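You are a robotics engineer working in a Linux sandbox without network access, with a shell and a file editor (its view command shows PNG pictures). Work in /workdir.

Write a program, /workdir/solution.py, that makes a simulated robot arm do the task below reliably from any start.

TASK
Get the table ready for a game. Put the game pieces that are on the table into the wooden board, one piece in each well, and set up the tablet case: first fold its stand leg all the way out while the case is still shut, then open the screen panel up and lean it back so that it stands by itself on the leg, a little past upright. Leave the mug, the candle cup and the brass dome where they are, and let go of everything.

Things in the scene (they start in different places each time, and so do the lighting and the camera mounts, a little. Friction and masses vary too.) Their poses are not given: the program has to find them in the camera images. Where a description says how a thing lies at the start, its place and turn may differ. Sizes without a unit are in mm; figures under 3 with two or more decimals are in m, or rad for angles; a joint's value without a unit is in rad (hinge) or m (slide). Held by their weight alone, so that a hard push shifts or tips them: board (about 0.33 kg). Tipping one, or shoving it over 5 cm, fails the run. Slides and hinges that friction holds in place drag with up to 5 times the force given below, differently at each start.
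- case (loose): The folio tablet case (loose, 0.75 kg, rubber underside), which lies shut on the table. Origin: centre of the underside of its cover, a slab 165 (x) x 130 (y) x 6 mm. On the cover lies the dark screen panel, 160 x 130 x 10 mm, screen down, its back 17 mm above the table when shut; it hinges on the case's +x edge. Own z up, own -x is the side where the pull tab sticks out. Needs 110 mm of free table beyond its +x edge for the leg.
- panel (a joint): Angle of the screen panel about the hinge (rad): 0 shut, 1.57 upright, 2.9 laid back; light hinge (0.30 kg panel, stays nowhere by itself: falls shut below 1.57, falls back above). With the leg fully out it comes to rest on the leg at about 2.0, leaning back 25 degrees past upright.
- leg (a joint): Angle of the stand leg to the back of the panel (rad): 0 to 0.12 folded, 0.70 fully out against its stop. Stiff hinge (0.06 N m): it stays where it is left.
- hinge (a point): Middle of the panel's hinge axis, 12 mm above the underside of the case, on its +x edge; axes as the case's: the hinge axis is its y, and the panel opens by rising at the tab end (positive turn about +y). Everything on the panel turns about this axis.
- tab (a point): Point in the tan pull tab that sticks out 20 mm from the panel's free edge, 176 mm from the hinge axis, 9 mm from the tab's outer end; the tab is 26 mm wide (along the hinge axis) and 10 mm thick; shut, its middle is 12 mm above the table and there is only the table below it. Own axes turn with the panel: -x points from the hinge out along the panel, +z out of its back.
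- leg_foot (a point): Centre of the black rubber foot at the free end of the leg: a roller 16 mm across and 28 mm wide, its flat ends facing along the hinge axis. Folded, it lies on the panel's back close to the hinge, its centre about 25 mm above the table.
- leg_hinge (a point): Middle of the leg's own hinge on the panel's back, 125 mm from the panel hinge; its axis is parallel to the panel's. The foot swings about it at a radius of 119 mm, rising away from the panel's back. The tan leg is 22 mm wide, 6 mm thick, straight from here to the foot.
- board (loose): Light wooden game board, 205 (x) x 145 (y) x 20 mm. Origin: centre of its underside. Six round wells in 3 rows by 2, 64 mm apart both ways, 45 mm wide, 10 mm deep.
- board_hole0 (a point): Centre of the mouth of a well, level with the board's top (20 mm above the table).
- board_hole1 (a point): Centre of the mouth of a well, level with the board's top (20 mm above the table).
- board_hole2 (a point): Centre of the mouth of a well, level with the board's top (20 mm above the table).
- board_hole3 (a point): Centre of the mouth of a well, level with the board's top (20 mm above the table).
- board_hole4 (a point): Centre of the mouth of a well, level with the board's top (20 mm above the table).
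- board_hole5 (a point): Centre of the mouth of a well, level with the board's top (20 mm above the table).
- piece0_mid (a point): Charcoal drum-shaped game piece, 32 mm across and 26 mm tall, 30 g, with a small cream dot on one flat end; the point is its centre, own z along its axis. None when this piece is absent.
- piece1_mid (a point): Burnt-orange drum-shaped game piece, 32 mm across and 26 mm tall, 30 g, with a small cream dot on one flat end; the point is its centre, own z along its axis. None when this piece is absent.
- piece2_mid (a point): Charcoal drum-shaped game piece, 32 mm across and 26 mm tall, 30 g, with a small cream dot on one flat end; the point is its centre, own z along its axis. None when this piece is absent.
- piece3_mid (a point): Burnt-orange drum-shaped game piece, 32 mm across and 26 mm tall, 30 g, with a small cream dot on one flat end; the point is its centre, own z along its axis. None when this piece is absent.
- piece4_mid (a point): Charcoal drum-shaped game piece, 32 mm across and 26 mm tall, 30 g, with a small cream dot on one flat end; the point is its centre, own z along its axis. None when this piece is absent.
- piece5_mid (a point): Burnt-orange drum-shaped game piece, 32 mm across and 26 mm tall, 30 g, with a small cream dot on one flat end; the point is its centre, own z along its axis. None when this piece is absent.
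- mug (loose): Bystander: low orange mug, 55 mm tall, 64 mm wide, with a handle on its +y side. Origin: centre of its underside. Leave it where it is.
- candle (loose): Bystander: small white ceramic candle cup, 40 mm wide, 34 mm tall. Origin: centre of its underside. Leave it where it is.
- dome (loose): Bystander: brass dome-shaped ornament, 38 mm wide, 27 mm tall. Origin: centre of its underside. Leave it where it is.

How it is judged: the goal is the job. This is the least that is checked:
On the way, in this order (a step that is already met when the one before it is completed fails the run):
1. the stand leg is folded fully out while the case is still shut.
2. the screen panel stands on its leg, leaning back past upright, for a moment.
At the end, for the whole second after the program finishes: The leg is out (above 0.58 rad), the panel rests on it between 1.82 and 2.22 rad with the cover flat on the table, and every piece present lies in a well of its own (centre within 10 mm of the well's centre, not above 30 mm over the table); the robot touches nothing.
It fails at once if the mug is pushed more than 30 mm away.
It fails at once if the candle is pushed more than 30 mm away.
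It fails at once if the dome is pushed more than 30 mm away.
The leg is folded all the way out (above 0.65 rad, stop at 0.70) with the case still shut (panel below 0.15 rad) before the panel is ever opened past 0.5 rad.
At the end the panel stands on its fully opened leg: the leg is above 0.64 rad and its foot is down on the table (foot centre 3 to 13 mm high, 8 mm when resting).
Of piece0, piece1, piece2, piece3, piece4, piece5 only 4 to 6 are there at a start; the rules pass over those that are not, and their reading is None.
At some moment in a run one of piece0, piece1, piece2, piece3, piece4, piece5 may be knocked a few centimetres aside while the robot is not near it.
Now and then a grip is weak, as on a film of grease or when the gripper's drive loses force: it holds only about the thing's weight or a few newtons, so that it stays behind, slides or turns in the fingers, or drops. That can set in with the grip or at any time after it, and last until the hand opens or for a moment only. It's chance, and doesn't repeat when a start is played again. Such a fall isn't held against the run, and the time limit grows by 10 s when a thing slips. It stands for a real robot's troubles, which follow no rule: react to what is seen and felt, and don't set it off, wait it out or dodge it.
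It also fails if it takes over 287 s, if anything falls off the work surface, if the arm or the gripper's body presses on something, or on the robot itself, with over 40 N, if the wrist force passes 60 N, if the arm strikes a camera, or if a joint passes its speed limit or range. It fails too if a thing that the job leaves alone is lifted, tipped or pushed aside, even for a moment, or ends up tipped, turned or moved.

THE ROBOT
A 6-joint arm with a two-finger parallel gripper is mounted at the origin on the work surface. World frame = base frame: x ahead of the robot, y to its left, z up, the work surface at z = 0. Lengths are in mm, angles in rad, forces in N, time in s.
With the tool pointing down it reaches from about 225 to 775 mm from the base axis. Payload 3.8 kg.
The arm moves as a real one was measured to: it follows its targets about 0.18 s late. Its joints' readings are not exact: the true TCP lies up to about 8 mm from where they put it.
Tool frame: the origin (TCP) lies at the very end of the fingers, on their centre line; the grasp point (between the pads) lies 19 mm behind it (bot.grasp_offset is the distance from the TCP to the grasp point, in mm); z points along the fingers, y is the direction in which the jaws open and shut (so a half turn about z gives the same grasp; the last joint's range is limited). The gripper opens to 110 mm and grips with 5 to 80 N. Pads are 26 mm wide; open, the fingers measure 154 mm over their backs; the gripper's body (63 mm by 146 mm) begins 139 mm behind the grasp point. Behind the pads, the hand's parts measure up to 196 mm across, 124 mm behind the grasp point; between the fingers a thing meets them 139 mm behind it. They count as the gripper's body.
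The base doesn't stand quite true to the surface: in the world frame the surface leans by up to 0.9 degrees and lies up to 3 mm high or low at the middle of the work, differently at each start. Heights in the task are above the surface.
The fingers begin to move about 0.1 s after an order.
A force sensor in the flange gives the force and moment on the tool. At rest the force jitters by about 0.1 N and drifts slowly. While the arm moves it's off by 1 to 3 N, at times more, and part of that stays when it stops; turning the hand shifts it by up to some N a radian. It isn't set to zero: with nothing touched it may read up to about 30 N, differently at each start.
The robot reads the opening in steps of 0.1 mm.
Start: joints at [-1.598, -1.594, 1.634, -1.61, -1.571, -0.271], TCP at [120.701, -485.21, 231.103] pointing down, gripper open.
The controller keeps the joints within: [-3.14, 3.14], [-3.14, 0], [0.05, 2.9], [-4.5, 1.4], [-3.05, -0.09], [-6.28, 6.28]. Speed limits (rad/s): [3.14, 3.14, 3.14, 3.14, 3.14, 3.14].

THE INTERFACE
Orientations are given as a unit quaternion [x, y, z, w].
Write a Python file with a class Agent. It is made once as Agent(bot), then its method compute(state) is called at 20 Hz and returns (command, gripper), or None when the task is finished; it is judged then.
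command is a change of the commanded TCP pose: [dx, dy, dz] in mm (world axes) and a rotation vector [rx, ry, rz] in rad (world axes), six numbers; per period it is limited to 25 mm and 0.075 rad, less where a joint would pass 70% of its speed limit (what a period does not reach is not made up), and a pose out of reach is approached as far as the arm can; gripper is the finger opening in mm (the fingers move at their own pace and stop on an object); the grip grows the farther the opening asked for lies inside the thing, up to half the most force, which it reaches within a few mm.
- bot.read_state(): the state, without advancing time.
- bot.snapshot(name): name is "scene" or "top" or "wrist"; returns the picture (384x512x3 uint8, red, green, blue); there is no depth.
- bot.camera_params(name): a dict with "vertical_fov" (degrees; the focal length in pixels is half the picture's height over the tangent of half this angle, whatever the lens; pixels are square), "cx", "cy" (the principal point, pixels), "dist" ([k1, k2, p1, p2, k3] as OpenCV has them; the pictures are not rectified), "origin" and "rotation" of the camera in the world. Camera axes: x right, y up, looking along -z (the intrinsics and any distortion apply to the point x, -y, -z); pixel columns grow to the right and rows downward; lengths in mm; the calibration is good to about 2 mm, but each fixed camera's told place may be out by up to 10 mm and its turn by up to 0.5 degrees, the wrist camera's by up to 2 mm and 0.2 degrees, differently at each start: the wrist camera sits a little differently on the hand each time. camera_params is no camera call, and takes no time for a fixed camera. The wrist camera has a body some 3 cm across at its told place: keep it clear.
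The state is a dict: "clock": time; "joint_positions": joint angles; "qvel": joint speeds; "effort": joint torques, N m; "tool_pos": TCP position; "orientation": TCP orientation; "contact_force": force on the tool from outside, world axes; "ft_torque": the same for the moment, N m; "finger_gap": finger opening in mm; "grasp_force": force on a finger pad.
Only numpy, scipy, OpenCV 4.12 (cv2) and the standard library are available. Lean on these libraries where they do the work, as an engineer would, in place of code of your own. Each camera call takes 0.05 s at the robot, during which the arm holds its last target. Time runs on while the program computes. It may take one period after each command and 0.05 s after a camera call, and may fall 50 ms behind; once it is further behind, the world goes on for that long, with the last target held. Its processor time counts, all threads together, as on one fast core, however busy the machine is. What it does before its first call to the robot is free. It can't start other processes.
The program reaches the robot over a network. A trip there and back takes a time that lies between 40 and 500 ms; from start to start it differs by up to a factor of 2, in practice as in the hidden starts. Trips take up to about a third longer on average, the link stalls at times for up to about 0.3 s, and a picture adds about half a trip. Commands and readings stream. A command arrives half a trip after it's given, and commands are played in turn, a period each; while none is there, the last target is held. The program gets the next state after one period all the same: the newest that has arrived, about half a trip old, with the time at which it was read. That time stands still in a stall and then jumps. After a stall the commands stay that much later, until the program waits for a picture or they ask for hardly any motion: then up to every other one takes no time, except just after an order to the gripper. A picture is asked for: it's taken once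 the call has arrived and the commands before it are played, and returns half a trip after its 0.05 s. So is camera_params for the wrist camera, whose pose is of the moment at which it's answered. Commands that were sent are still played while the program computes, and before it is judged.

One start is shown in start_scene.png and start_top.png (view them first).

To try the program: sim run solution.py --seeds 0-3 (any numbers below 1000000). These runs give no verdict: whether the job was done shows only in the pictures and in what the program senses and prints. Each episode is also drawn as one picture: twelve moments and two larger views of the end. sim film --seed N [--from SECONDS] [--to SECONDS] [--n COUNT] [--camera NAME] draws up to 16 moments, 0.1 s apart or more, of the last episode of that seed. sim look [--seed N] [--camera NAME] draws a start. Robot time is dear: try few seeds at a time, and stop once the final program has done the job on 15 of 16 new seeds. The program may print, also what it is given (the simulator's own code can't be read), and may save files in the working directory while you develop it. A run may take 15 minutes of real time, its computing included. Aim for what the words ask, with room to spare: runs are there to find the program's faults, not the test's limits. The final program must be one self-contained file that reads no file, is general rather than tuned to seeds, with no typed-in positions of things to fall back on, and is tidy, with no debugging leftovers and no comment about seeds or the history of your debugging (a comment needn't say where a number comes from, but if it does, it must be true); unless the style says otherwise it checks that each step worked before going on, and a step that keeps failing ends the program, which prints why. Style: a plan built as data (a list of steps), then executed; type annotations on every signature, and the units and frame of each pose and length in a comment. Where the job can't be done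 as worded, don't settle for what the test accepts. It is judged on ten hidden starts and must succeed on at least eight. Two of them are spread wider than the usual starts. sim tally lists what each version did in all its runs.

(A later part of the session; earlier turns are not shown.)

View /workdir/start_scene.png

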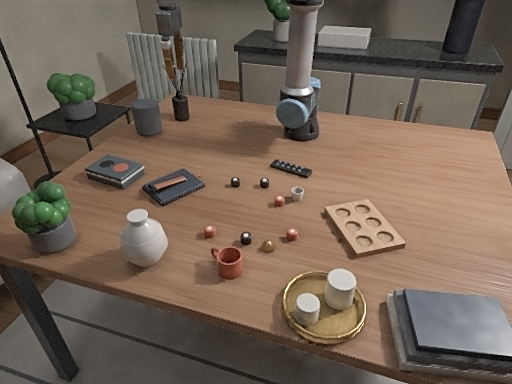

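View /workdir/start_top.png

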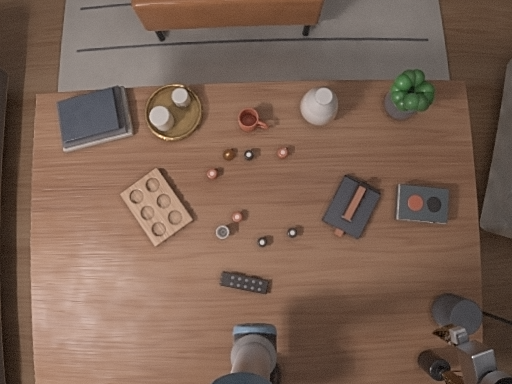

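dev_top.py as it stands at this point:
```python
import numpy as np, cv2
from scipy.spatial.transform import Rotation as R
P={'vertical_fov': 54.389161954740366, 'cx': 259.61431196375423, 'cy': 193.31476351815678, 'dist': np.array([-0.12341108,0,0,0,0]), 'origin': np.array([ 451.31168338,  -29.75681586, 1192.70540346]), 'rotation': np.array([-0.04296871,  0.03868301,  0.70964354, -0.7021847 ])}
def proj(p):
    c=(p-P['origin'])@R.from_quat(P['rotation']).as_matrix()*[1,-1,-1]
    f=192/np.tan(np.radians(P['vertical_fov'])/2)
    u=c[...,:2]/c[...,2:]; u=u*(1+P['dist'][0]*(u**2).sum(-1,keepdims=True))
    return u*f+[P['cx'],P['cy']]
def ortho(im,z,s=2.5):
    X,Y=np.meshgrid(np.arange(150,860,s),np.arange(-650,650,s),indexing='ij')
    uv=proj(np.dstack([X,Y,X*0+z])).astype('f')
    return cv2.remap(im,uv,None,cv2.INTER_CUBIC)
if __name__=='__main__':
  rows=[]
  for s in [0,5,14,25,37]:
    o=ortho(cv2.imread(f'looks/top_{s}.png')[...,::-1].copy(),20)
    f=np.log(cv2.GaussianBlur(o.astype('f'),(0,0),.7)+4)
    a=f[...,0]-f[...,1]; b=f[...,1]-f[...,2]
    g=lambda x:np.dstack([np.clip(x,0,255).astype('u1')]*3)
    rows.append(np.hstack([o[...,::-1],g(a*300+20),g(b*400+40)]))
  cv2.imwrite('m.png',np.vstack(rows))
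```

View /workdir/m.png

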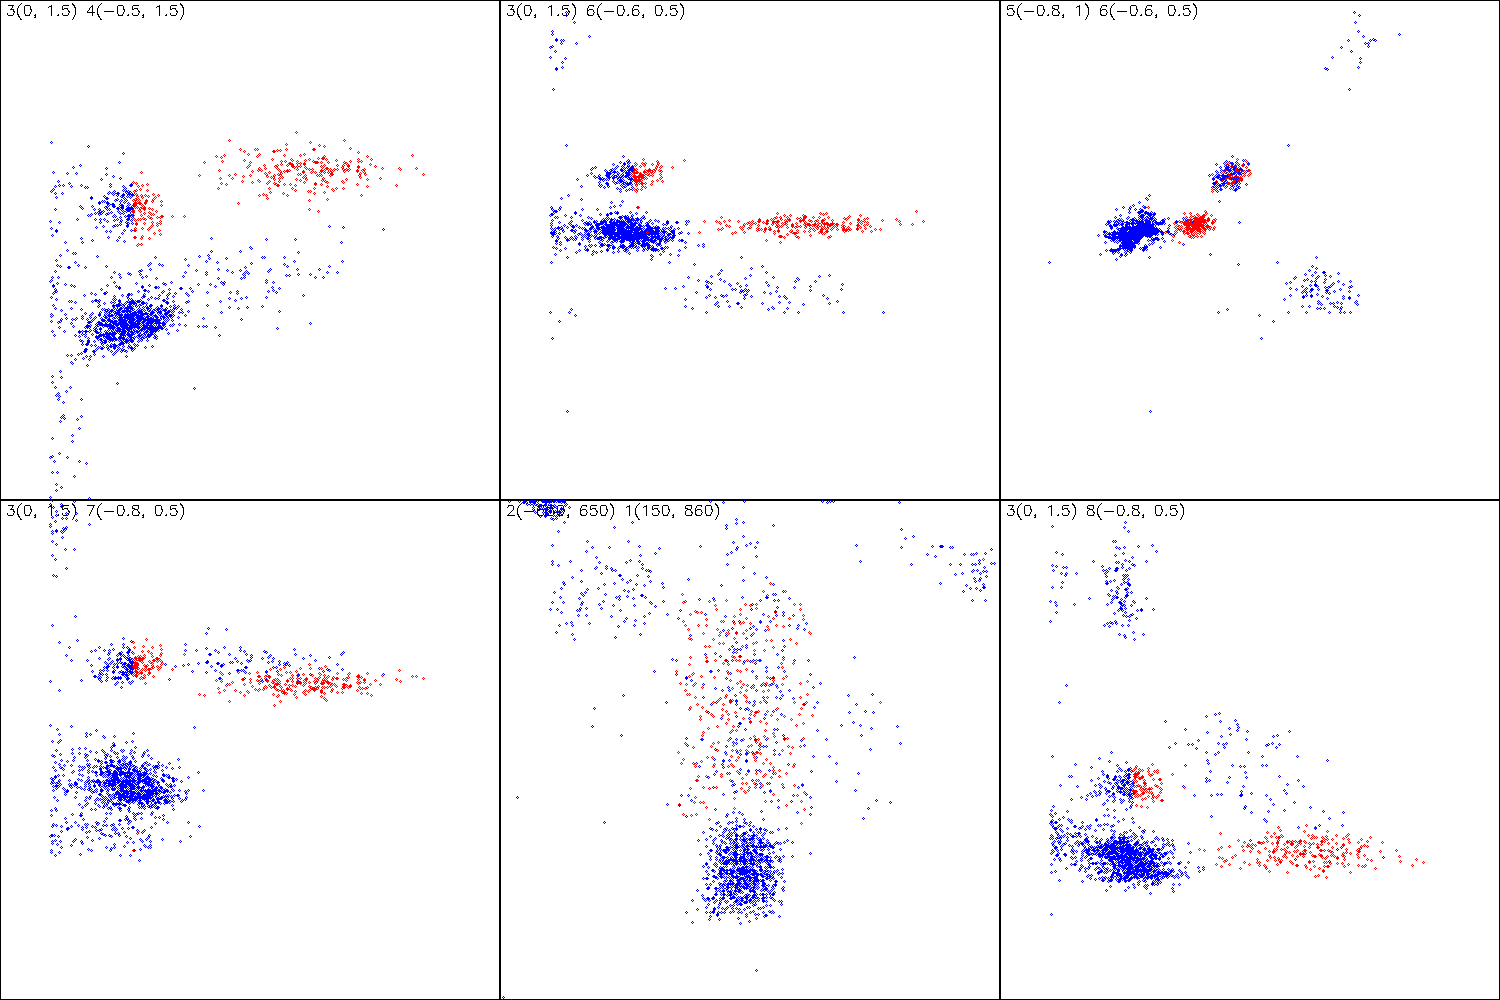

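```bash
cd /workdir; cat > solution.py <<'E'
"""Put the game pieces into the board, fold the tablet case's leg out and stand its panel up.

The overhead camera finds things roughly; the wrist camera measures them by fitting their
outlines in several views. The tool points straight down throughout: the leg's roller and the
panel's tab are held by their flat sides in a light grip, in which they can pivot.

Units are mm, rad, N and s. "World" is the robot's base frame as the joint readings give it.
A yaw is the heading of a frame's x axis about world z. Heights called "above the table" are
added to the world z that was measured for the table at that place.
"""
from __future__ import annotations

import itertools
from collections.abc import Callable, Generator, Sequence
from dataclasses import dataclass, replace
from functools import partial
from typing import Any, TypeVar

import cv2
import numpy as np
from scipy import ndimage
from scipy.optimize import least_squares
from scipy.spatial.transform import Rotation

Array = np.ndarray
T = TypeVar("T")
Motion = Generator[Array, None, T]  # yields one command per period and returns a T

# --- Robot ---
PERIOD = 0.05  # s
TRAVEL_SPEED, CARRY_SPEED, APPROACH_SPEED, SWING_SPEED = 350.0, 220.0, 120.0, 60.0  # mm/s, peak
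TURN_SPEED = 1.3  # rad/s, peak
YAW_RANGE = 4.3  # rad either side of the last joint's middle
INNER_RADIUS = 300.0  # mm from the base axis that paths stay outside of
FEEL_LEAD = 3.5  # mm that the command may run ahead of the arm when feeling downwards
CONTACT_FORCE = 6.0  # N
PAD_HALF_WIDTH = 13.0  # mm, along tool x
FULL_OPENING, LOOK_OPENING = 110.0, 84.0  # mm
FINGER_ROOM = 7.0  # mm between a pad and the thing it goes down beside
FIRM_SQUEEZE, LIGHT_SQUEEZE = 3.0, 0.6  # mm that the ordered opening lies inside the thing
HELD_FORCE = 1.5  # N on a pad, below which nothing counts as held

# --- Heights of the TCP, mm above the table ---
PARK_HEIGHT = 270.0
HOVER_HEIGHT = 78.0  # a carried piece clears the mug
OVER_LEG_HEIGHT = 130.0
OVER_PANEL_HEIGHT = 225.0

# --- Board and pieces, mm; board frame: origin at the centre of its underside ---
BOARD_HALF_SIZE = (102.5, 72.5)
BOARD_TOP, WELL_FLOOR = 20.0, 10.0
WELLS = np.array([(x, y, WELL_FLOOR) for x in (-64.0, 0.0, 64.0) for y in (-32.0, 32.0)])
PIECE_RADIUS, PIECE_LENGTH, DOT_RADIUS = 16.0, 26.0, 7.8
SEATED_OFFSET, SEATED_HEIGHT = 8.0, 3.5  # how far a seated piece may be from its ideal place

# --- Case, mm; case frame: origin at the centre of its underside, tab towards -x ---
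HINGE = np.array([82.5, 0.0, 12.0])  # case frame
LEG_HINGE = np.array([-125.0, 0.0, 9.0])  # panel frame: origin at HINGE, case axes when shut
FOOT = np.array([119.0, 0.0, 0.0])  # leg frame: origin at LEG_HINGE, panel axes when folded
TAB = np.array([-176.0, 0.0, 0.0])  # panel frame
PANEL_REACH, PANEL_BACK = 165.0, 17.0  # hinge to free edge; shut panel's back above the table
FOOT_WIDTH, TAB_WIDTH = 28.0, 26.0
LEG_STOP, LEG_OUT, LEG_OVERDRIVE = 0.70, 0.67, 0.03  # rad
PANEL_REST, PANEL_RELEASE = 2.0, 1.97  # rad

# --- Vision ---
SURVEY_CENTRE, SURVEY_HALF_SIZE = (510.0, 0.0), (330.0, 600.0)  # mm, world: the arm's part of the table
# Weights on red, green and blue that make a part brighter than what surrounds it.
WOOD, DARK, TAN, ORANGE, CREAM = (-0.5, 2, -1.3), (-1, 0, 1), (1, 0, -1), (1, -2, 1), (0, 0, 1)
# Spread of the hand's errors: camera shift along tool x, y (mm), camera turn about tool x, y,
# and the hand's lean about the radial and tangential axes and its twist about z (rad).
HAND_ERROR_SPREAD = np.array([1.5, 1.5, 0.002, 0.002, 0.008, 0.008, 0.015])
GOOD_FIT = 0.5  # share of an outline that must lie on edges in the pictures


class StepFailed(Exception):
    """A step saw or felt that it has not worked."""


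# ------------------------------------------------------------------------------------ geometry

def turn(axis: str, angle: float | Sequence[float]) -> Array:
    """Rotation matrix for angles (rad) about fixed axes."""
    return Rotation.from_euler(axis, angle).as_matrix()


def heading(yaw: float) -> Array:
    """Horizontal unit vector, world frame."""
    return np.array([np.cos(yaw), np.sin(yaw), 0.0])


def at_height(point: Array, z: float) -> Array:
    """The point (mm, world) moved to world height z (mm)."""
    return np.array([point[0], point[1], z])


def flat_distance(a: Array, b: Array) -> Array:
    """Horizontal distance (mm) between points."""
    return np.linalg.norm(a[..., :2] - b[..., :2], axis=-1)


def box(xs: Sequence[float], ys: Sequence[float], zs: Sequence[float]) -> Array:
    """Corners of an axis-aligned box."""
    return np.array(list(itertools.product(xs, ys, zs)), float)


def circle(radius: float, z: float) -> Array:
    """Points round the z axis (mm)."""
    angles = np.linspace(0, 2 * np.pi, 24, endpoint=False)
    return np.column_stack([radius * np.cos(angles), radius * np.sin(angles), np.full(24, z)])


def to_world(pose: Array, points: Array) -> Array:
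    """Own-frame points (mm) in the world. pose: x, y, z (mm), roll, pitch, yaw (rad), ..."""
    return points @ turn("xyz", pose[3:6]).T + pose[:3]


def on_panel(case: Array, points: Array, panel: float) -> Array:
    """Panel-frame points (mm) in the world, at a panel angle (rad)."""
    return to_world(case, points @ turn("y", panel).T + HINGE)


def on_leg(case: Array, points: Array, leg: float, panel: float = 0.0) -> Array:
    """Leg-frame points (mm) in the world, at a leg and a panel angle (rad)."""
    return on_panel(case, points @ turn("y", -leg).T + LEG_HINGE, panel)


@dataclass(frozen=True)
class Part:
    """A convex part of a thing."""
    corners: Array  # mm, world
    colour: tuple[float, float, float]


def board_parts(pose: Array) -> list[Part]:
    """The board's top face."""
    x, y = BOARD_HALF_SIZE
    return [Part(to_world(pose, box((-x, x), (-y, y), (BOARD_TOP,))), WOOD)]


def case_parts(case: Array) -> list[Part]:
    """The case. case: its pose, then the leg's and the panel's angle (rad)."""
    leg, panel = case[6:8]
    cover = to_world(case, np.vstack([box((-82.5, 82.5), (-64.3, 64.3), (0, 6)),
                                      box((86,), (-60, 60), (12,))]))
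    screen = on_panel(case, box((-PANEL_REACH, -5), (-64.3, 64.3), (-5, 5)), panel)
    body = [np.vstack([cover, screen])] if panel < 0.5 else [cover, screen]
    return [*(Part(corners, DARK) for corners in body),
            Part(on_panel(case, box((-185, -PANEL_REACH), (-13, 13), (-4, 4)), panel), TAN),
            Part(on_leg(case, box((-1, 111), (-11, 11), (-3, 3)), leg, panel), TAN)]


def dot_parts(dot: Array) -> list[Part]:
    """The dot on an upright piece. dot: the piece's centre (mm, world) and the dot's radius (mm)."""
    return [Part(circle(dot[3], PIECE_LENGTH / 2) + dot[:3], CREAM)]


def drum_parts(colour: tuple[float, float, float], pitch: float, drum: Array) -> list[Part]:
    """A piece, its axis pitch (rad) off the vertical. drum: centre (mm, world) and yaw (rad)."""
    rims = np.vstack([circle(PIECE_RADIUS - 0.5, side * (PIECE_LENGTH / 2 - 1)) for side in (-1, 1)])
    return [Part(to_world(np.r_[drum[:3], 0, pitch, drum[3]], rims), colour)]


# -------------------------------------------------------------------------------------- vision

@dataclass(frozen=True)
class View:
    """A picture and the camera that took it."""
    image: Array  # RGB
    lens: dict[str, Any]
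    origin: Array  # camera, mm, world
    axes: Array  # camera axes as columns, world
    tcp: Array | None = None  # mm, world; for wrist views only, like the next two
    tool_axes: Array | None = None  # tool axes as columns, world
    opening: float = 0.0  # mm

    def project(self, points: Array) -> Array:
        """Pixels (column, row) of points (mm, world)."""
        lens = self.lens
        focal = self.image.shape[0] / 2 / np.tan(np.radians(lens["vertical_fov"]) / 2)
        matrix = np.array([[focal, 0, lens["cx"]], [0, focal, lens["cy"]], [0, 0, 1]])
        seen = (points.reshape(-1, 3) - self.origin) @ self.axes * (1, -1, -1)
        pixels, _ = cv2.projectPoints(seen, np.zeros(3), np.zeros(3), matrix, np.asarray(lens["dist"], float))
        return pixels.reshape(*points.shape[:-1], 2)

    def corrected(self, errors: Array) -> View:
        """This wrist view with the hand's errors (see HAND_ERROR_SPREAD) allowed for."""
        arm = turn("z", np.arctan2(self.tcp[1], self.tcp[0]))
        lean = Rotation.from_rotvec(arm @ errors[4:7]).as_matrix()
        mount = Rotation.from_rotvec(self.tool_axes @ np.r_[errors[2:4], 0]).as_matrix()
        offset = self.origin - self.tcp + self.tool_axes @ np.r_[errors[:2], 0]
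        return replace(self, origin=self.tcp + lean @ offset, axes=lean @ mount @ self.axes)

    def clear(self) -> Array:
        """Mask of the pixels that the fingers do not hide."""
        mask = np.ones(self.image.shape[:2], np.uint8)
        if self.tcp is not None:
            half = self.opening / 2
            finger = np.vstack([box((-16, 16), (half - 3, half + 7), (3,)),  # mm, tool frame
                                box((-24, 20), (half - 5, half + 45), (-125,))])
            for side in (-1, 1):
                pixels = self.project((finger * (1, side, 1)) @ self.tool_axes.T + self.tcp)
                cv2.fillConvexPoly(mask, cv2.convexHull(pixels.round().astype(np.int32)), 0)
        return mask


class Plan2D:
    """A view resampled onto a level plane, as log colours relative to the table's."""

    def __init__(self, view: View, centre: Array, half_size: Sequence[float], step: float) -> None:
        """centre: mm, world, on the plane; half_size: mm along world x and y; step: mm per cell."""
        xs, ys = (c + np.arange(-h, h + step / 2, step) for c, h in zip(centre, half_size))
        self.step = step
        self.points = np.dstack([*np.meshgrid(xs, ys, indexing="ij"), np.full((len(xs), len(ys)), centre[2])])
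        pixels = view.project(self.points).astype(np.float32)
        clear = view.clear()
        self.seen = cv2.remap(clear, pixels, None, cv2.INTER_NEAREST) > 0
        colours = cv2.remap(view.image, pixels, None, cv2.INTER_CUBIC).astype(np.float32)
        table = np.median(self.features(view.image[::4, ::4][clear[::4, ::4] > 0]), axis=0)
        features = self.features(cv2.GaussianBlur(colours, (0, 0), 1 / step)) - table
        self.light, self.warm, self.red = np.moveaxis(features * self.seen[..., None], -1, 0).copy()

    @staticmethod
    def features(colours: Array) -> Array:
        """Lightness, warmth (red over blue) and redness (as against yellowness)."""
        red, green, blue = np.moveaxis(np.log(colours.astype(np.float32) + 4), -1, 0)
        return np.stack([blue, red - blue, red - 2 * green + blue], axis=-1)

    def offsets(self, reach: float) -> tuple[Array, Array]:
        """World x and y (mm) of the cells of a square kernel."""
        cells = int(reach / self.step) + 1
        return tuple(np.mgrid[-cells:cells + 1, -cells:cells + 1] * self.step)

    def ring(self, radius: float, half_width: float) -> Array:
        """Ring-shaped kernel (sizes in mm)."""
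        return (abs(np.hypot(*self.offsets(radius + half_width)) - radius) <= half_width).astype(np.uint8)

    def ring_mean(self, values: Array, radius: float, half_width: float) -> Array:
        """Mean of the values on a ring (sizes in mm) round each cell."""
        kernel = self.ring(radius, half_width).astype(np.float32)
        return cv2.filter2D(values.astype(np.float32), -1, kernel / kernel.sum())

    def peaks(self, score: Array, valid: Array) -> Array:
        """Points (mm, world) of the valid local maxima of a score, a piece's width apart."""
        best = (score == ndimage.maximum_filter(score, int(PIECE_LENGTH / self.step))) & valid & self.seen
        labels, count = ndimage.label(ndimage.binary_dilation(best, iterations=int(6 / self.step)))
        return np.array([self.points[best & (labels == n + 1)].mean(axis=0) for n in range(count)]).reshape(-1, 3)

    def dots(self) -> Array:
        """Cream dots (mm, world) in a charcoal or an orange ring."""
        light = self.ring_mean(self.light, 0, 4.5)
        contrast = light - cv2.dilate(self.light, self.ring(12, 1))
        red, warm = self.ring_mean(self.red, 12, 2), self.ring_mean(self.warm, 12, 2)
        orange = (red > 0.06) & (contrast > 0.18)
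        charcoal = (red > -0.08) & (warm < 0.05) & (contrast > 0.45) & (self.ring_mean(self.warm, 25, 2) > -0.27)
        return self.peaks(contrast, (light > 0.35) & (orange | charcoal))

    def blobs(self, colour: tuple[float, float, float]) -> Array:
        """Centres (mm, world) of piece-sized patches of ORANGE or DARK."""
        body = self.red > 0.1 if colour == ORANGE else (self.warm < -0.22) & (self.light < 0.15)
        inside, outside = self.ring_mean(body, 0, 12), self.ring_mean(body, 24, 2)
        return self.peaks(self.ring_mean(body, 0, 17) - outside, (inside > 0.75) & (outside < 0.35))

    def clutter(self) -> Array:
        """How unlike the bare table, lit or shaded, each cell is (0 to 1)."""
        return np.clip(np.maximum((-self.warm - 0.12) / 0.15, (abs(self.red) - 0.07) / 0.1), 0, 1)

    def match(self, values: Array, shape: Callable[[Array, Array], tuple[Array, Array]], yaws: Array) -> Array:
        """Pose (world, z = 0) at which a shape correlates best with the values.

        shape maps own x, y (mm) to two masks: where the values are high, and where they count.
        """
        dx, dy = self.offsets(150)
        best, pose = -np.inf, np.zeros(6)
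        for yaw in yaws:
            c, s = np.cos(yaw), np.sin(yaw)
            high, counts = (mask.astype(np.float32) for mask in shape(c * dx + s * dy, c * dy - s * dx))
            counts /= counts.sum()
            pattern = (high - (high * counts).sum()) * counts
            variance = cv2.filter2D(values ** 2, -1, counts) - cv2.filter2D(values, -1, counts) ** 2
            score = cv2.filter2D(values, -1, pattern) / np.sqrt(variance + 0.02 ** 2)
            cell = np.unravel_index(score.argmax(), score.shape)
            if score[cell] > best:
                best, pose = score[cell], np.r_[self.points[cell][:2], 0, 0, 0, yaw]
        return pose


def board_shape(x: Array, y: Array) -> tuple[Array, Array]:
    """The board from above (mm, board frame): yellower and lighter than its surround."""
    half_x, half_y = BOARD_HALF_SIZE
    return (abs(x) < half_x) & (abs(y) < half_y), (abs(x) < half_x + 18) & (abs(y) < half_y + 18)


def case_shape(x: Array, y: Array) -> tuple[Array, Array]:
    """The shut case from above (mm, case frame): only its leg is as warm as its surround."""
    body, leg = (abs(x) < 82) & (abs(y) < 65), (x > -46) & (x < 66) & (abs(y) < 11)
    return ~body | leg, (abs(x) < 98) & (abs(y) < 80)


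@dataclass(frozen=True)
class Edges:
    """Edge points found in one view, each for a point between two corners of a model."""
    corners: Array  # pairs of indices into the parts' corners
    shares: Array  # how far from the first corner to the second
    normals: Array  # outward, in the picture
    pixels: Array
    sought: int

    def misses(self, projected: Array) -> Array:
        """Distances (pixels) from the outline, given the pixels of the corners."""
        start, end = projected[self.corners[:, 0]], projected[self.corners[:, 1]]
        return ((start + (end - start) * self.shares[:, None] - self.pixels) * self.normals).sum(axis=1)


def find_edges(view: View, parts: list[Part], reach: float) -> Edges:
    """Search up to reach (pixels) across the parts' outlines for the steepest change of colour."""
    clear, steps = view.clear(), np.arange(-reach - 1.5, reach + 1.6, 0.5)
    outlines = [view.project(part.corners).astype(np.float32) for part in parts]
    found, sought, first = [], 0, 0
    for part, outline in zip(parts, outlines):
        hull = cv2.convexHull(outline, returnPoints=False).ravel()
        pairs = np.column_stack([hull, np.roll(hull, -1)])
        counts = np.maximum(1, np.linalg.norm(np.diff(outline[pairs], axis=1)[:, 0], axis=1) // 5).astype(int)
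        pairs, shares = np.repeat(pairs, counts, axis=0), np.concatenate([(np.arange(n) + 0.5) / n for n in counts])
        along = outline[pairs[:, 1]] - outline[pairs[:, 0]]
        normals = along[:, ::-1] * (1, -1) / np.linalg.norm(along, axis=1, keepdims=True)
        points = outline[pairs[:, 0]] + along * shares[:, None]

        free = clear.copy()
        for other, other_outline in zip(parts, outlines):
            if other is not part and other.colour == part.colour:
                cv2.fillConvexPoly(free, cv2.convexHull(other_outline.round().astype(np.int32)), 0)
        free = cv2.erode(free, np.ones((5, 5), np.uint8), borderValue=0)
        visible = ndimage.map_coordinates(free, points.T[::-1], order=0) > 0

        channel = cv2.GaussianBlur(view.image.astype(np.float32) @ np.float32(part.colour), (0, 0), 0.8)
        lines = points[:, None] + normals[:, None] * steps[:, None]
        profiles = ndimage.map_coordinates(channel, [lines[..., 1], lines[..., 0]], order=1, mode="nearest")
        drops = profiles[:, :-4] - profiles[:, 4:]
        peak = drops[:, 1:-1].argmax(axis=1) + 1
        before, top, after = (drops[np.arange(len(peak)), peak + k] for k in (-1, 0, 1))
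        keep = visible & (top > np.maximum(5, np.maximum(before, after)))
        shift = steps[peak + 2] + 0.25 * (before - after) / np.minimum(before - 2 * top + after, -1e-6)
        found.append([a[keep] for a in (pairs + first, shares, normals, points + normals * shift[:, None])])
        sought, first = sought + visible.sum(), first + len(outline)
    return Edges(*map(np.concatenate, zip(*found)), sought)


@dataclass(frozen=True)
class Fit:
    """Result of fitting a model to wrist views."""
    values: Array  # the model's parameters
    hand_errors: Array
    quality: float  # share of the visible outline within a pixel of an edge


def fit_outline(model: Callable[[Array], list[Part]], guess: Array, spread: Sequence[float], views: list[View],
                hand_errors: Array, reaches: Sequence[float], calibrate: bool = False) -> Fit:
    """Fit a model's outline to the views, searching within each of reaches (pixels) in turn.

    spread is how far each parameter may be from its guess; calibrate also fits the hand's errors.
    """
    count = len(guess)
    prior = np.r_[guess, hand_errors] if calibrate else np.asarray(guess, float)
    scale = np.r_[spread, HAND_ERROR_SPREAD] if calibrate else np.asarray(spread, float)
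    fixed = [view.corrected(hand_errors) for view in views]

    def cameras(x: Array) -> list[View]:
        return [view.corrected(x[count:]) for view in views] if calibrate else fixed

    def residuals(offset: Array) -> Array:
        x = prior + offset * scale
        corners = np.vstack([part.corners for part in model(x[:count])])
        return np.concatenate([*(e.misses(view.project(corners)) for e, view in zip(edges, cameras(x))), offset])

    offset, values = np.zeros(len(prior)), prior
    for reach in reaches:
        edges = [find_edges(view, model(values[:count]), reach) for view in cameras(values)]
        offset = least_squares(lambda x: residuals(x - 1), offset + 1, loss="cauchy", f_scale=reach / 5,
                               max_nfev=12).x - 1
        values = prior + offset * scale
    hits = (abs(residuals(offset)[:-len(prior)]) < 1).sum()
    quality = hits / max(sum(e.sought for e in edges), 1)
    return Fit(values[:count], values[count:] if calibrate else hand_errors, quality)


@dataclass(frozen=True)
class Piece:
    """A piece as the wrist camera found it."""
    centre: Array  # mm, world
    axis_yaw: float | None = None  # rad, world, if it lies on its side

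    @property
    def half_height(self) -> float:
        """Height of the centre above the underside, mm."""
        return PIECE_LENGTH / 2 if self.axis_yaw is None else PIECE_RADIUS


def spot_piece(view: View, near: Array, radius: float) -> tuple[Array, tuple[float, float, float]] | None:
    """Rough centre (mm, world) and telling colour of the piece nearest a point, within radius (mm)."""
    size = (radius + 28, radius + 28)
    top = Plan2D(view, near + (0, 0, PIECE_LENGTH / 2), size, 1.0)
    dots = [(at_height(dot, near[2]), CREAM) for dot in top.dots()]
    middle = Plan2D(view, near, size, 1.0)
    blobs = [(blob, colour) for colour in (ORANGE, DARK) for blob in middle.blobs(colour)
             if all(flat_distance(blob, dot) > 20 for dot, _ in dots)]
    spots = [spot for spot in dots + blobs if flat_distance(spot[0], near) < radius]
    return min(spots, key=lambda spot: flat_distance(spot[0], near), default=None)


def fit_piece(views: list[View], hand_errors: Array, centre: Array, colour: tuple[float, float, float]) -> Piece | None:
    """Measure a spotted piece (centre: mm, world) by its dot, or else by its whole outline."""
    if colour == CREAM:
        fit = fit_outline(dot_parts, np.r_[centre, DOT_RADIUS], (10, 10, 15, 1), views, hand_errors, (8, 4, 3))
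        return Piece(fit.values[:3]) if fit.quality > 0.7 and abs(fit.values[3] - DOT_RADIUS) < 1.3 else None
    ways = [(0.0, 0.0), *((np.pi / 2, yaw) for yaw in np.arange(4) * np.pi / 4)]  # pitch, yaw
    fits = [(fit_outline(partial(drum_parts, colour, pitch), np.r_[centre, yaw], (10, 10, 10, 1), views,
                         hand_errors, (8, 4, 3)), pitch) for pitch, yaw in ways]
    fit, pitch = max(fits, key=lambda way: way[0].quality)
    return Piece(fit.values[:3], fit.values[3] if pitch else None) if fit.quality > GOOD_FIT else None


# ----------------------------------------------------------------------------------------- arm

class Arm:
    """Motions of the downward-pointing tool. Keeps the commanded pose and opening."""

    def __init__(self, bot: Any) -> None:
        self.bot = bot
        self.state = bot.read_state()
        self.position = np.array(self.state["tool_pos"], float)  # TCP, mm, world
        axes = self.tool_axes()
        self.yaw = float(np.arctan2(axes[1, 0], axes[0, 0]))  # rad, world, not wrapped
        self.opening = FULL_OPENING  # mm
        # The tool's yaw less its azimuth (rad) when the last joint is in the middle of its range.
        self.middle_yaw = self.yaw + self.state["joint_positions"][5] - np.arctan2(*self.position[1::-1])
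        self.lens = bot.camera_params("wrist")
        self.camera_origin = axes.T @ (self.lens["origin"] - self.position)  # mm, tool frame
        self.camera_axes = axes.T @ Rotation.from_quat(self.lens["rotation"]).as_matrix()  # tool frame

    def tool_axes(self) -> Array:
        """Tool axes as columns, world frame, as last read."""
        return Rotation.from_quat(self.state["orientation"]).as_matrix()

    def nearest_yaw(self, yaw: float, target: Array, period: float = 2 * np.pi) -> float:
        """The yaw (rad), give or take periods, of least turning that the last joint allows at target (mm, world)."""
        middle = self.middle_yaw + np.arctan2(target[1], target[0])
        options = yaw + period * (np.round((middle - yaw) / period) + np.arange(-2, 3))
        options = options[abs(options - middle) < YAW_RANGE]
        return float(options[np.argmin(abs(options - self.yaw))])

    def command(self, position: Array, yaw: float) -> Array:
        """The command that takes the TCP to position (mm, world) and yaw (rad)."""
        change = np.r_[position - self.position, 0, 0, yaw - self.yaw]
        self.position, self.yaw = np.array(position, float), yaw
        return change

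    def wait(self, seconds: float) -> Motion[None]:
        """Hold the target."""
        for _ in range(round(seconds / PERIOD)):
            yield np.zeros(6)

    def wait_for(self, condition: Callable[[], bool], seconds: float) -> Motion[bool]:
        """Hold the target until the condition holds; False if it does not in time."""
        for _ in range(round(seconds / PERIOD)):
            if condition():
                return True
            yield np.zeros(6)
        return False

    def follow(self, path: Callable[[float], Array], speed: float, yaw: float | None = None,
               holding: str | None = None) -> Motion[None]:
        """Follow a path (0..1 to mm, world) at a peak speed (mm/s), turning to yaw (rad) on the way.

        holding names a thing in the fingers; losing it fails the step.
        """
        start_yaw, turning = self.yaw, 0.0 if yaw is None else yaw - self.yaw
        length = np.linalg.norm(np.diff([path(u) for u in np.linspace(0, 1, 21)], axis=0), axis=1).sum()
        seconds = 1.25 * max(length / speed, abs(turning) / TURN_SPEED) + 0.2
        ticks = int(np.ceil(seconds / PERIOD))
        times = (np.arange(ticks) + 0.5) / ticks
        speeds = np.minimum(1, 5 * np.minimum(times, 1 - times))
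        empty = 0
        for u in np.cumsum(speeds) / speeds.sum():
            empty = empty + 1 if holding and not self.holds() else 0
            if empty > 3:
                raise StepFailed(f"{holding} slipped out of the fingers")
            yield self.command(path(u), start_yaw + turning * u)

    def move(self, target: Array, speed: float, yaw: float | None = None, holding: str | None = None) -> Motion[None]:
        """Move straight to target (mm, world), bending only to keep away from the base."""
        start = self.position
        inner = min(INNER_RADIUS, np.hypot(*start[:2]), np.hypot(*target[:2]))

        def path(u: float) -> Array:
            point = start + (target - start) * u
            return np.r_[point[:2] * max(1, inner / np.hypot(*point[:2])), point[2]]

        yield from self.follow(path, speed, yaw, holding)

    def travel(self, target: Array, yaw: float | None = None, clear_z: float = 0.0, speed: float = TRAVEL_SPEED,
               holding: str | None = None) -> Motion[None]:
        """Go up, across and down to target (mm, world), crossing no lower than world z clear_z (mm)."""
        level = max(self.position[2], target[2], clear_z)
        if level > self.position[2] + 10:
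            yield from self.move(at_height(self.position, level), speed, holding=holding)
        descend = level > target[2] + 10
        yaw = self.nearest_yaw(self.yaw, target) if yaw is None else yaw
        yield from self.move(at_height(target, level) if descend else target, speed, yaw, holding)
        if descend:
            yield from self.move(target, speed, holding=holding)

    def settle(self) -> Motion[None]:
        """Wait until the arm is at rest at its target."""
        def arrived() -> bool:
            return (np.linalg.norm(self.state["tool_pos"] - self.position) < 0.4
                    and np.abs(self.state["qvel"]).max() < 0.01)

        if not (yield from self.wait_for(arrived, 3.0)):
            self.position = np.array(self.state["tool_pos"], float)
            raise StepFailed("the arm did not reach its target")

    def feel_down(self, z: float) -> Motion[float]:
        """Go down to world z (mm), stopping at a contact. Returns how far short it stopped (mm)."""
        yield from self.settle()
        rest, still = self.state["contact_force"][2], 0
        while self.state["tool_pos"][2] > z + 0.4:
            reached = self.state["tool_pos"][2]
            if self.state["contact_force"][2] - rest > CONTACT_FORCE or still > 2 / PERIOD:
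                yield self.command(at_height(self.position, reached + 1), self.yaw)
                return reached - z
            goal = min(self.position[2], max(z, reached - FEEL_LEAD, self.position[2] - 1))
            still = still + 1 if self.position[2] - goal < 0.05 else 0
            yield self.command(at_height(self.position, goal), self.yaw)
        return 0.0

    def holds(self) -> bool:
        """Whether the pads press on something."""
        return self.state["grasp_force"] > HELD_FORCE

    def open(self, opening: float) -> Motion[None]:
        """Set the fingers to an opening (mm) and wait for them."""
        self.opening = opening
        yield from self.wait_for(lambda: abs(self.state["finger_gap"] - opening) < 1.5, 2.5)

    def grip(self, name: str, width: float, light: bool = False) -> Motion[None]:
        """Close on a thing of a width (mm); a light grip lets it pivot between the pads."""
        self.opening = width - FIRM_SQUEEZE
        yield from self.wait_for(lambda: self.state["finger_gap"] < width + 1.5, 1.5)
        yield from self.wait(0.5)
        if light and self.holds():
            self.opening = self.state["finger_gap"] - LIGHT_SQUEEZE
            yield from self.wait(0.8)
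        if not self.holds():
            raise StepFailed(f"the fingers closed without gripping {name}")

    def look(self) -> Motion[View]:
        """A wrist view, taken at rest."""
        yield from self.open(self.opening)
        yield from self.settle()
        image = self.bot.snapshot("wrist")
        self.state = self.bot.read_state()
        tcp, axes = np.array(self.state["tool_pos"], float), self.tool_axes()
        return View(image, self.lens, tcp + axes @ self.camera_origin, axes @ self.camera_axes,
                    tcp, axes, self.state["finger_gap"])


# ---------------------------------------------------------------------------------------- task

@dataclass(frozen=True)
class Step:
    """One step of the plan. Its action checks its own result and raises StepFailed if it is not there."""
    name: str
    action: Callable[[], Motion[None]]
    attempts: int = 3
    retry_from: str | None = None  # the earlier step to go back to after a failure


class Agent:
    """Builds the plan from a first overhead picture and executes it."""

    def __init__(self, bot: Any) -> None:
        self.bot = bot
        self.arm = Arm(bot)
        self.park = at_height(self.arm.position, PARK_HEIGHT)  # mm, world: out of the overhead picture's way
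        self.hand_errors = np.zeros(len(HAND_ERROR_SPREAD))
        self.first_survey = self.overhead_plan(PIECE_LENGTH, 2.0)
        coarse = self.overhead_plan(BOARD_TOP, 4.0)
        # Poses in the world frame (mm, rad): see to_world and case_parts.
        self.board = coarse.match(0.25 * coarse.light - coarse.red, board_shape, np.radians(np.arange(0, 180, 5)))
        self.case = np.r_[coarse.match(coarse.warm, case_shape, np.radians(np.arange(0, 360, 6))), 0.06, 0.0]
        self.board_overhead = self.board[:3].copy()  # mm, world, as the overhead camera puts it
        self.loose = list(self.first_survey.dots())  # mm, as the overhead camera puts them
        self.piece_count = len(self.loose)
        self.misses: list[Array] = []  # places (mm, overhead) where the wrist camera found no piece
        self.filled: set[int] = set()  # wells
        self.clear_z = 0.0  # mm, world: lowest TCP height for crossing the table
        self.run = self.execute(self.make_plan())

    def compute(self, state: dict[str, Any]) -> tuple[Array, float] | None:
        """The next command and finger opening (mm), or None at the end."""
        self.arm.state = state
        command = next(self.run, None)
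        return None if command is None else (command, self.arm.opening)

    def make_plan(self) -> list[Step]:
        """The whole job, in order."""
        return [
            Step("measure the board", self.measure_board),
            *(Step(f"place piece {n}", partial(self.fill_wells, n), 5) for n in range(1, self.piece_count + 1)),
            Step("check the pieces", self.clear_table, 5),
            Step("measure the case", self.measure_case),
            Step("fold the leg out", self.fold_leg, 4, "measure the case"),
            Step("stand the panel up", self.raise_panel, 4, "measure the case"),
            Step("check the pieces again", self.clear_table, 5),
            Step("count the pieces", self.count_pieces, 1),
        ]

    def execute(self, plan: list[Step]) -> Motion[None]:
        """Run the steps in turn; one that uses up its attempts ends the program."""
        names, failures, index = [step.name for step in plan], [0] * len(plan), 0
        while index < len(plan):
            step = plan[index]
            try:
                yield from step.action()
                self.report(f"{step.name}: done")
                index += 1
            except StepFailed as failure:
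                failures[index] += 1
                self.report(f"{step.name}: {failure}")
                yield from self.let_go()
                if failures[index] >= step.attempts:
                    self.report(f"stopping: '{step.name}' failed {failures[index]} time(s), last because {failure}")
                    return
                index = names.index(step.retry_from or step.name)

    def report(self, text: str) -> None:
        """Print a line of progress."""
        print(f"[{self.arm.state['clock']:5.1f} s] {text}")

    def let_go(self) -> Motion[None]:
        """Free whatever is between the fingers and rise clear of it."""
        arm = self.arm
        if arm.opening < 2 * PIECE_RADIUS:
            yield from arm.open(arm.opening + 2 * FINGER_ROOM)
        yield from arm.move(at_height(arm.position, max(arm.position[2] + 35, HOVER_HEIGHT)), APPROACH_SPEED)

    def views_of(self, pose: Array, stations: Sequence[Sequence[float]]) -> Motion[list[View]]:
        """Wrist views from stations: TCP x, y, z (mm) and yaw (rad) in the frame of a pose."""
        views = []
        for *point, yaw in stations:
            target = to_world(pose, np.array(point))
            yield from self.arm.travel(target, self.arm.nearest_yaw(pose[5] + yaw, target), self.clear_z)
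            views.append((yield from self.arm.look()))
        return views

    # --- board and pieces ---

    def overhead_plan(self, z: float, step: float) -> Plan2D:
        """A new overhead picture on the plane at world z (mm), with step mm per cell."""
        lens = self.bot.camera_params("top")
        view = View(self.bot.snapshot("top"), lens, np.asarray(lens["origin"], float),
                    Rotation.from_quat(lens["rotation"]).as_matrix())
        return Plan2D(view, np.r_[SURVEY_CENTRE, z], SURVEY_HALF_SIZE, step)

    def from_overhead(self, point: Array) -> Array:
        """Where the centre of a piece on the table is (mm, world) that the overhead camera puts at point."""
        return at_height(point + self.board[:3] - self.board_overhead, self.board[2] + PIECE_LENGTH / 2)

    def measure_board(self) -> Motion[None]:
        """Fit the board's pose, and with it the hand's errors, to views from both ends."""
        arm = self.arm
        yield from arm.move(at_height(arm.position, PARK_HEIGHT), TRAVEL_SPEED)
        self.board[5] = arm.nearest_yaw(self.board[5], self.board, np.pi)
        stations = [(0, 0, 170, 0), (0, 0, 65, 0), (-50, 0, 80, 0), (50, 0, 80, 0),
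                    (0, 0, 80, np.pi), (-50, 0, 80, np.pi)]
        views = yield from self.views_of(self.board, stations)
        fit = fit_outline(board_parts, self.board, (30, 30, 15, 0.015, 0.015, 0.2), views, self.hand_errors,
                          (30, 12, 5, 3), calibrate=True)
        if fit.quality < GOOD_FIT:
            raise StepFailed("the wrist camera does not find the board's outline")
        self.board, self.hand_errors = fit.values, fit.hand_errors

    def survey(self) -> Motion[None]:
        """Park, and list from the overhead picture the pieces that are not known to be in a well."""
        yield from self.arm.travel(self.park, self.arm.nearest_yaw(self.arm.yaw, self.park, np.pi))
        yield from self.arm.settle()
        plan, first = self.overhead_plan(PIECE_LENGTH, 2.0), self.first_survey
        spots = list(plan.dots())
        change = np.maximum(abs(plan.warm - first.warm), 2 * abs(plan.red - first.red))
        changed = plan.points[plan.ring_mean(change, 0, 10) > 0.15]
        for blob in (*plan.blobs(ORANGE), *plan.blobs(DARK)):
            if (flat_distance(changed, blob) < 4).any() and all(flat_distance(blob, spot) > 20 for spot in spots):
                spots.append(blob)
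        wells, filled, self.loose = to_world(self.board, WELLS), set(), []
        for spot in spots:
            distances = flat_distance(wells, self.from_overhead(spot))
            if distances.min() < 14 and distances.argmin() in self.filled:
                filled.add(int(distances.argmin()))
            elif sum(flat_distance(spot, miss) < 10 for miss in self.misses) < 2 and not self.is_case(spot):
                self.loose.append(spot)
        self.filled = filled

    def is_case(self, spot: Array) -> bool:
        """Whether a spot (mm, overhead) lies on the opened case, whose tab and foot resemble pieces."""
        x, y, _ = (self.from_overhead(spot) - self.case[:3]) @ turn("z", self.case[5])
        return self.case[7] > 0.5 and -60 < x < 240 and abs(y) < 60

    def find_piece(self, near: Array, radius: float) -> Motion[tuple[Piece | None, list[View]]]:
        """Measure, from two sides, the piece within radius (mm) of a point (mm, world)."""
        arm = self.arm
        arm.opening = LOOK_OPENING
        yaw = self.free_yaw(near, arm.yaw + np.radians(np.arange(0, 360, 30)), np.zeros(12))
        aside, z = 35 * heading(yaw), self.board[2] + HOVER_HEIGHT
        yield from arm.travel(at_height(near + aside, z), yaw, self.clear_z)
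        views = [(yield from arm.look())]
        spot = spot_piece(views[0].corrected(self.hand_errors), near, radius)
        if spot is None:
            return None, views
        yield from arm.move(at_height(spot[0] - aside, z), TRAVEL_SPEED)
        views.append((yield from arm.look()))
        return fit_piece(views, self.hand_errors, *spot), views

    def free_yaw(self, point: Array, yaws: Array, costs: Array) -> float:
        """The cheapest of yaws (rad) at a point (mm, world), counting turning and nearness to a standing panel."""
        yaws = np.array([self.arm.nearest_yaw(yaw, point) for yaw in yaws])
        costs = costs + 0.01 * abs(yaws - self.arm.yaw)
        if self.case[7] > 0.5:
            edge = on_panel(self.case, box((-185, -150), (-65, 0, 65), (0,)), self.case[7])
            for n, yaw in enumerate(yaws):
                x, y, _ = ((edge - point) @ turn("z", yaw)).T  # mm, about the tool
                costs[n] += np.clip(np.minimum(np.minimum(x + 145, 80 - x), 110 - abs(y)), 0, None).max() / 10
        return float(yaws[np.argmin(costs)])

    def grip_yaw(self, piece: Piece, view: View) -> float:
        """The tool yaw (rad) that puts the fingers farthest from whatever stands beside a piece."""
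        plan = Plan2D(view.corrected(self.hand_errors), piece.centre + (0, 0, 5), (60, 60), 1.0)
        yaws = (np.radians(np.arange(0, 360, 10)) if piece.axis_yaw is None
                else piece.axis_yaw + np.arange(4) * np.pi / 2)
        clutter, costs = plan.clutter() * (flat_distance(plan.points, piece.centre) > PIECE_RADIUS + 6), []
        for yaw in yaws:
            x, y, _ = np.moveaxis(abs((plan.points - piece.centre) @ turn("z", yaw)), -1, 0)
            gap = np.hypot(np.maximum(x - PAD_HALF_WIDTH, 0), np.maximum(abs(y - 26) - 6, 0))  # mm to a finger
            weights = np.exp(-gap / 5)
            costs.append((weights * clutter).sum() / weights.sum())
        return self.free_yaw(piece.centre, yaws, 5 * np.array(costs))

    def well_of(self, piece: Piece) -> int | None:
        """The well that a piece sits properly in, if any."""
        wells = to_world(self.board, WELLS)
        well = int(flat_distance(wells, piece.centre).argmin())
        level = abs(piece.centre[2] - piece.half_height - wells[well, 2]) < SEATED_HEIGHT
        return well if level and flat_distance(wells[well], piece.centre) < SEATED_OFFSET else None

    def pick(self, piece: Piece, view: View) -> Motion[float]:
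        """Grip a piece. Returns the TCP's height above its underside (mm)."""
        arm = self.arm
        yaw = self.grip_yaw(piece, view)
        by_ends = piece.axis_yaw is not None and abs(np.sin(yaw - piece.axis_yaw)) > 0.7
        width = PIECE_LENGTH if by_ends else 2 * PIECE_RADIUS
        underside, height = piece.centre[2] - piece.half_height, 13.0 if piece.axis_yaw is None else 11.0
        arm.opening = width + 2 * FINGER_ROOM
        yield from arm.move(at_height(piece.centre, arm.position[2]), TRAVEL_SPEED, yaw)
        yield from arm.open(arm.opening)
        yield from arm.move(at_height(piece.centre, underside + 2 * piece.half_height + 9), APPROACH_SPEED)
        short = yield from arm.feel_down(underside + height)
        if short > 8:
            raise StepFailed("a finger came down on something beside the piece")
        yield from arm.grip("the piece", width)
        return height + short

    def place(self, well: Array, height: float) -> Motion[None]:
        """Set the held piece on a well's floor (mm, world); the TCP is height (mm) above its underside."""
        arm = self.arm
        hover = at_height(well, self.board[2] + HOVER_HEIGHT)
        yaw = self.free_yaw(well, arm.yaw + np.radians(np.arange(0, 360, 30)), np.zeros(12))
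        yield from arm.travel(hover, yaw, self.clear_z, CARRY_SPEED, "the piece")
        yield from arm.move(well + (0, 0, height + 22), APPROACH_SPEED, holding="the piece")
        yield from arm.feel_down(well[2] + height + 1.5)
        yield from arm.open(arm.opening + FIRM_SQUEEZE + 9)
        yield from arm.move(hover, APPROACH_SPEED)

    def seat_piece(self) -> Motion[None]:
        """Put the nearest loose piece into a free well and see that it sits there."""
        self.loose.sort(key=lambda spot: flat_distance(spot, self.board_overhead))
        spot, others, self.loose = self.loose[0], self.loose[1:], []  # after a failure the list is made anew
        piece, views = yield from self.find_piece(self.from_overhead(spot), 50)
        if piece is None:
            self.misses.append(spot)
            raise StepFailed("no piece is where one was seen from above")
        if self.well_of(piece) is None:
            wells = to_world(self.board, WELLS)
            free = [n for n, well in enumerate(wells) if n not in self.filled
                    and all(flat_distance(well, self.from_overhead(other)) > 36 for other in others)]
            if not free:
                raise StepFailed("no well is free")
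            well = wells[max(free, key=lambda n: flat_distance(wells[n], piece.centre))]
            height = yield from self.pick(piece, views[0])
            yield from self.place(well, height)
            piece, views = yield from self.find_piece(well + (0, 0, piece.half_height), 25)
            fit = fit_outline(board_parts, self.board, (10, 10, 0.1, 1e-4, 1e-4, 0.1), views, self.hand_errors, (10, 3))
            if fit.quality > GOOD_FIT:
                self.board = fit.values
            if piece is None or self.well_of(piece) is None:
                raise StepFailed("the piece does not sit in its well")
        self.filled.add(self.well_of(piece))
        self.loose = others

    def fill_wells(self, count: int) -> Motion[None]:
        """Seat pieces until count wells are filled, or no loose piece is in sight."""
        while len(self.filled) < count:
            if not self.loose:
                yield from self.survey()
            if not self.loose:
                return
            yield from self.seat_piece()

    def clear_table(self) -> Motion[None]:
        """Look from above for pieces outside the wells, and seat them."""
        yield from self.survey()
        while self.loose and len(self.filled) < len(WELLS):
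            yield from self.seat_piece()

    def count_pieces(self) -> Motion[None]:
        """See that every piece of the start is in a well, and that the hand is empty."""
        yield from self.arm.settle()
        if len(self.filled) < self.piece_count or self.arm.holds():
            raise StepFailed(f"only {len(self.filled)} of {self.piece_count} pieces are seen in wells")

    # --- case ---

    def fit_case(self, views: list[View], guesses: Sequence[tuple[float, float]], rough: bool = False) -> None:
        """Update the case from views, trying each guess of the leg's and the panel's angle (rad)."""
        fits = []
        for leg, panel in guesses:
            spread = (20, 20, 15 if rough else 0.3, *[0.015 if rough else 2e-4] * 2, 0.2, 0.2, 0.1 if panel else 1e-5)
            fits.append(fit_outline(case_parts, np.r_[self.case[:6], leg, panel], spread, views, self.hand_errors,
                                    (30, 12, 5, 3) if rough else (12, 5, 3)))
        fit = max(fits, key=lambda fit: fit.quality)
        if fit.quality < GOOD_FIT:
            raise StepFailed("the wrist camera does not find the case's outline")
        self.case = fit.values

    def panel_stands(self) -> bool:
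        """Whether the panel was last seen leaning back."""
        return self.case[7] > np.pi / 2

    def measure_case(self) -> Motion[None]:
        """Fit the case's pose and its leg's angle, or see that a dropped panel has come to stand."""
        self.arm.opening = FULL_OPENING
        if self.case[7] > 0.5:
            yield from self.look_at_panel()
            if self.panel_stands():
                return
        self.clear_z = 0.0
        folded = self.case[6] < 0.2
        if folded:
            self.case[:2] += 0 if self.case[2] else self.board[:2] - self.board_overhead[:2]
        z = HOVER_HEIGHT if folded else OVER_LEG_HEIGHT
        views = yield from self.views_of(self.case, [(0, 0, z, 0), (85, -35, z, 0), (85, 35, z, 0)])
        self.fit_case(views, [(leg, 0.0) for leg in ((0.06,) if folded else (0.1, 0.3, 0.5, LEG_STOP))], rough=True)

    def fold_leg(self) -> Motion[None]:
        """Swing the leg to its stop by the flat ends of its foot."""
        arm, case = self.arm, self.case
        if self.panel_stands() or case[6] > LEG_OUT:
            return
        foot = on_leg(case, FOOT, case[6])
        grip = at_height(foot, max(foot[2] - 8, to_world(case, HINGE)[2] - HINGE[2] + PANEL_BACK + 3))
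        arm.opening = FOOT_WIDTH + 2 * FINGER_ROOM
        yield from arm.travel(grip + (0, 0, 24), arm.nearest_yaw(case[5] - self.hand_errors[6], grip))
        yield from arm.open(arm.opening)
        if (yield from arm.feel_down(grip[2])) > 5:
            raise StepFailed("a finger came down on the foot")
        yield from arm.grip("the foot", FOOT_WIDTH, light=True)
        start, offset = case[6], arm.position - foot
        self.case = np.r_[case[:6], LEG_STOP, 0.0]
        yield from arm.follow(lambda u: on_leg(case, FOOT, start + u * (LEG_STOP + LEG_OVERDRIVE - start)) + offset,
                              SWING_SPEED, holding="the foot")
        yield from arm.wait(0.5)
        yield from arm.open(FOOT_WIDTH + 2 * FINGER_ROOM)
        yield from arm.move(at_height(arm.position, case[2] + OVER_LEG_HEIGHT), APPROACH_SPEED)
        arm.opening = FULL_OPENING
        z = OVER_LEG_HEIGHT
        views = yield from self.views_of(case, [(85, -45, z, 0), (85, 45, z, 0), (0, 0, z, 0)])
        self.fit_case(views, [(leg, 0.0) for leg in (0.1, 0.3, 0.5, LEG_STOP)])
        if self.case[6] < LEG_OUT:
            raise StepFailed(f"the leg is only {self.case[6]:.2f} rad out")

    def raise_panel(self) -> Motion[None]:
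        """Swing the panel over by the sides of its tab and lean it on the leg."""
        arm = self.arm
        if not self.panel_stands():
            views = yield from self.views_of(self.case, [(-98, 0, OVER_LEG_HEIGHT, np.pi), (-98, 0, 50, np.pi)])
            self.fit_case(views, [(self.case[6], 0.0)])
            case = self.case
            tab = on_panel(case, TAB, 0.0)
            grip = on_panel(case, np.array([-PANEL_REACH - PAD_HALF_WIDTH - 3, 0, -6]), 0.0)
            yield from arm.open(TAB_WIDTH + 2 * FINGER_ROOM)
            yield from arm.move(grip + (0, 0, 19), APPROACH_SPEED, arm.nearest_yaw(
                case[5] + np.pi - self.hand_errors[6], grip))
            if (yield from arm.feel_down(grip[2])) > 5:
                raise StepFailed("a finger came down on the panel")
            yield from arm.grip("the tab", TAB_WIDTH, light=True)
            offset = arm.position - tab
            self.case, self.clear_z = np.r_[case[:7], PANEL_REST], case[2] + OVER_PANEL_HEIGHT
            yield from arm.follow(lambda u: on_panel(case, TAB, u * PANEL_RELEASE) + offset, SWING_SPEED,
                                  holding="the tab")
            yield from arm.wait(0.5)
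            yield from arm.open(TAB_WIDTH + 2 * FINGER_ROOM)
            yield from self.look_at_panel()
        leg, panel = self.case[6:8]
        if abs(panel - PANEL_REST) > 0.12 or leg < LEG_OUT - 0.06:
            raise StepFailed(f"the panel is at {panel:.2f} rad with the leg at {leg:.2f} rad")

    def look_at_panel(self) -> Motion[None]:
        """See from above whether the panel stands or is shut."""
        z = OVER_PANEL_HEIGHT
        yield from self.arm.move(at_height(self.arm.position, self.case[2] + z), APPROACH_SPEED)
        self.arm.opening = FULL_OPENING
        views = yield from self.views_of(self.case, [(150, -45, z, np.pi), (150, 45, z, np.pi)])
        self.fit_case(views, [(LEG_STOP, PANEL_REST), (LEG_STOP, 0.0)])
E
cat > dbg_tail.py <<'E'

# ---- development logging ----
import pickle as _pk, os as _os
np.set_printoptions(precision=3,suppress=True,linewidth=170)
_fits=[]; _log=[]; _views=[]
_fo=fit_outline
def fit_outline(model,guess,spread,views,he,reaches,calibrate=False):
    f=_fo(model,guess,spread,views,he,reaches,calibrate)
    name=getattr(model,'__name__','drum')
    _fits.append((name,getattr(model,'args',None),np.array(guess),spread,[vars(v) for v in views],he,reaches,calibrate,f.values,f.hand_errors,f.quality))
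    if VERBOSE or name in('case_parts',) and f.quality>.6 or calibrate: print('   fit',name,f.values,round(f.quality,2),f.hand_errors if calibrate else '')
    return f
_look=Arm.look
def _lk(self):
    v=yield from _look(self); _views.append((self.state['clock'],vars(v))); return v
Arm.look=_lk
_wo=Agent.well_of
def _w(self,p):
    wells=to_world(self.board,WELLS); n=flat_distance(wells,p.centre).argmin(); d=p.centre-wells[n]-(0,0,p.half_height)
    if np.hypot(*d[:2])<30 and getattr(self,'_lp',None) is not p: print('   seat',n,d.round(1),p.axis_yaw)
    self._lp=p
    return _wo(self,p)
Agent.well_of=_w
_op=Agent.overhead_plan
def _o(self,z,step):
    snap=self.bot.snapshot; p=_op(self,z,step); _views.append((self.arm.state['clock'],vars(p))) if step==2 else None; return p
Agent.overhead_plan=_o
_fd=Arm.feel_down
def _f(self,z):
    s=yield from _fd(self,z)
    if s: print('   short',round(s,1))
    return s
Arm.feel_down=_f
_cp=Agent.compute
def _c(self,st):
    try: r=_cp(self,st)
    except Exception:
        import traceback; traceback.print_exc(file=__import__('sys').stdout); r=None
    _log.append((dict(st),self.arm.position.copy(),self.arm.yaw,self.arm.opening))
    if r is None:
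        n='data/run_%d_%d.pkl'%tuple(self.board_overhead[:2]); print(n); _pk.dump((_log,_fits,_views),open(n,'wb'))
    return r
Agent.compute=_c
E
cat > mk.sh <<'E'
#!/bin/bash
# usage: mk.sh verbose [extra]
(cat solution.py; echo "VERBOSE=$1"; cat dbg_tail.py; [ -n "$2" ] && cat $2) > dbg.py
E
chmod +x mk.sh
cat > t_top.py <<'E'
import solution as S, numpy as np, cv2, time, pickle
from dev_top import P,R
cnt=[];ims=[]
for s in range(100):
    im=cv2.imread(f'looks/top_{s}.png')[...,::-1].copy(); t=time.process_time()
    v=S.View(im,P,P['origin'],R.from_quat(P['rotation']).as_matrix())
    p=S.Plan2D(v,np.r_[S.SURVEY_CENTRE,26],S.SURVEY_HALF_SIZE,2.); d=p.dots(); t1=time.process_time()-t
    c=S.Plan2D(v,np.r_[S.SURVEY_CENTRE,20],S.SURVEY_HALF_SIZE,4.)
    b=c.match(0.25*c.light-c.red,S.board_shape,np.radians(np.arange(0,180,5))); k=c.match(c.warm,S.case_shape,np.radians(np.arange(0,360,6)))
    cnt.append(len(d)); o=im[...,::-1].copy()
    for q in v.project(d): cv2.circle(o,q.round().astype(int),8,(0,255,0))
    for r in (b,k):
        q=v.project(S.to_world(r,np.array([[0,0,20.],[-100,0,20]]))).astype(int); cv2.line(o,q[0],q[1],(0,255,0),2)
    ims.append(o[125:285,110:400])
print(cnt,t1,time.process_time()-t)
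for h in range(2): cv2.imwrite(f'm{h}.png',np.vstack([np.hstack(ims[h*50+i*5:h*50+i*5+5]) for i in range(10)]))
E
python3 t_top.py
```

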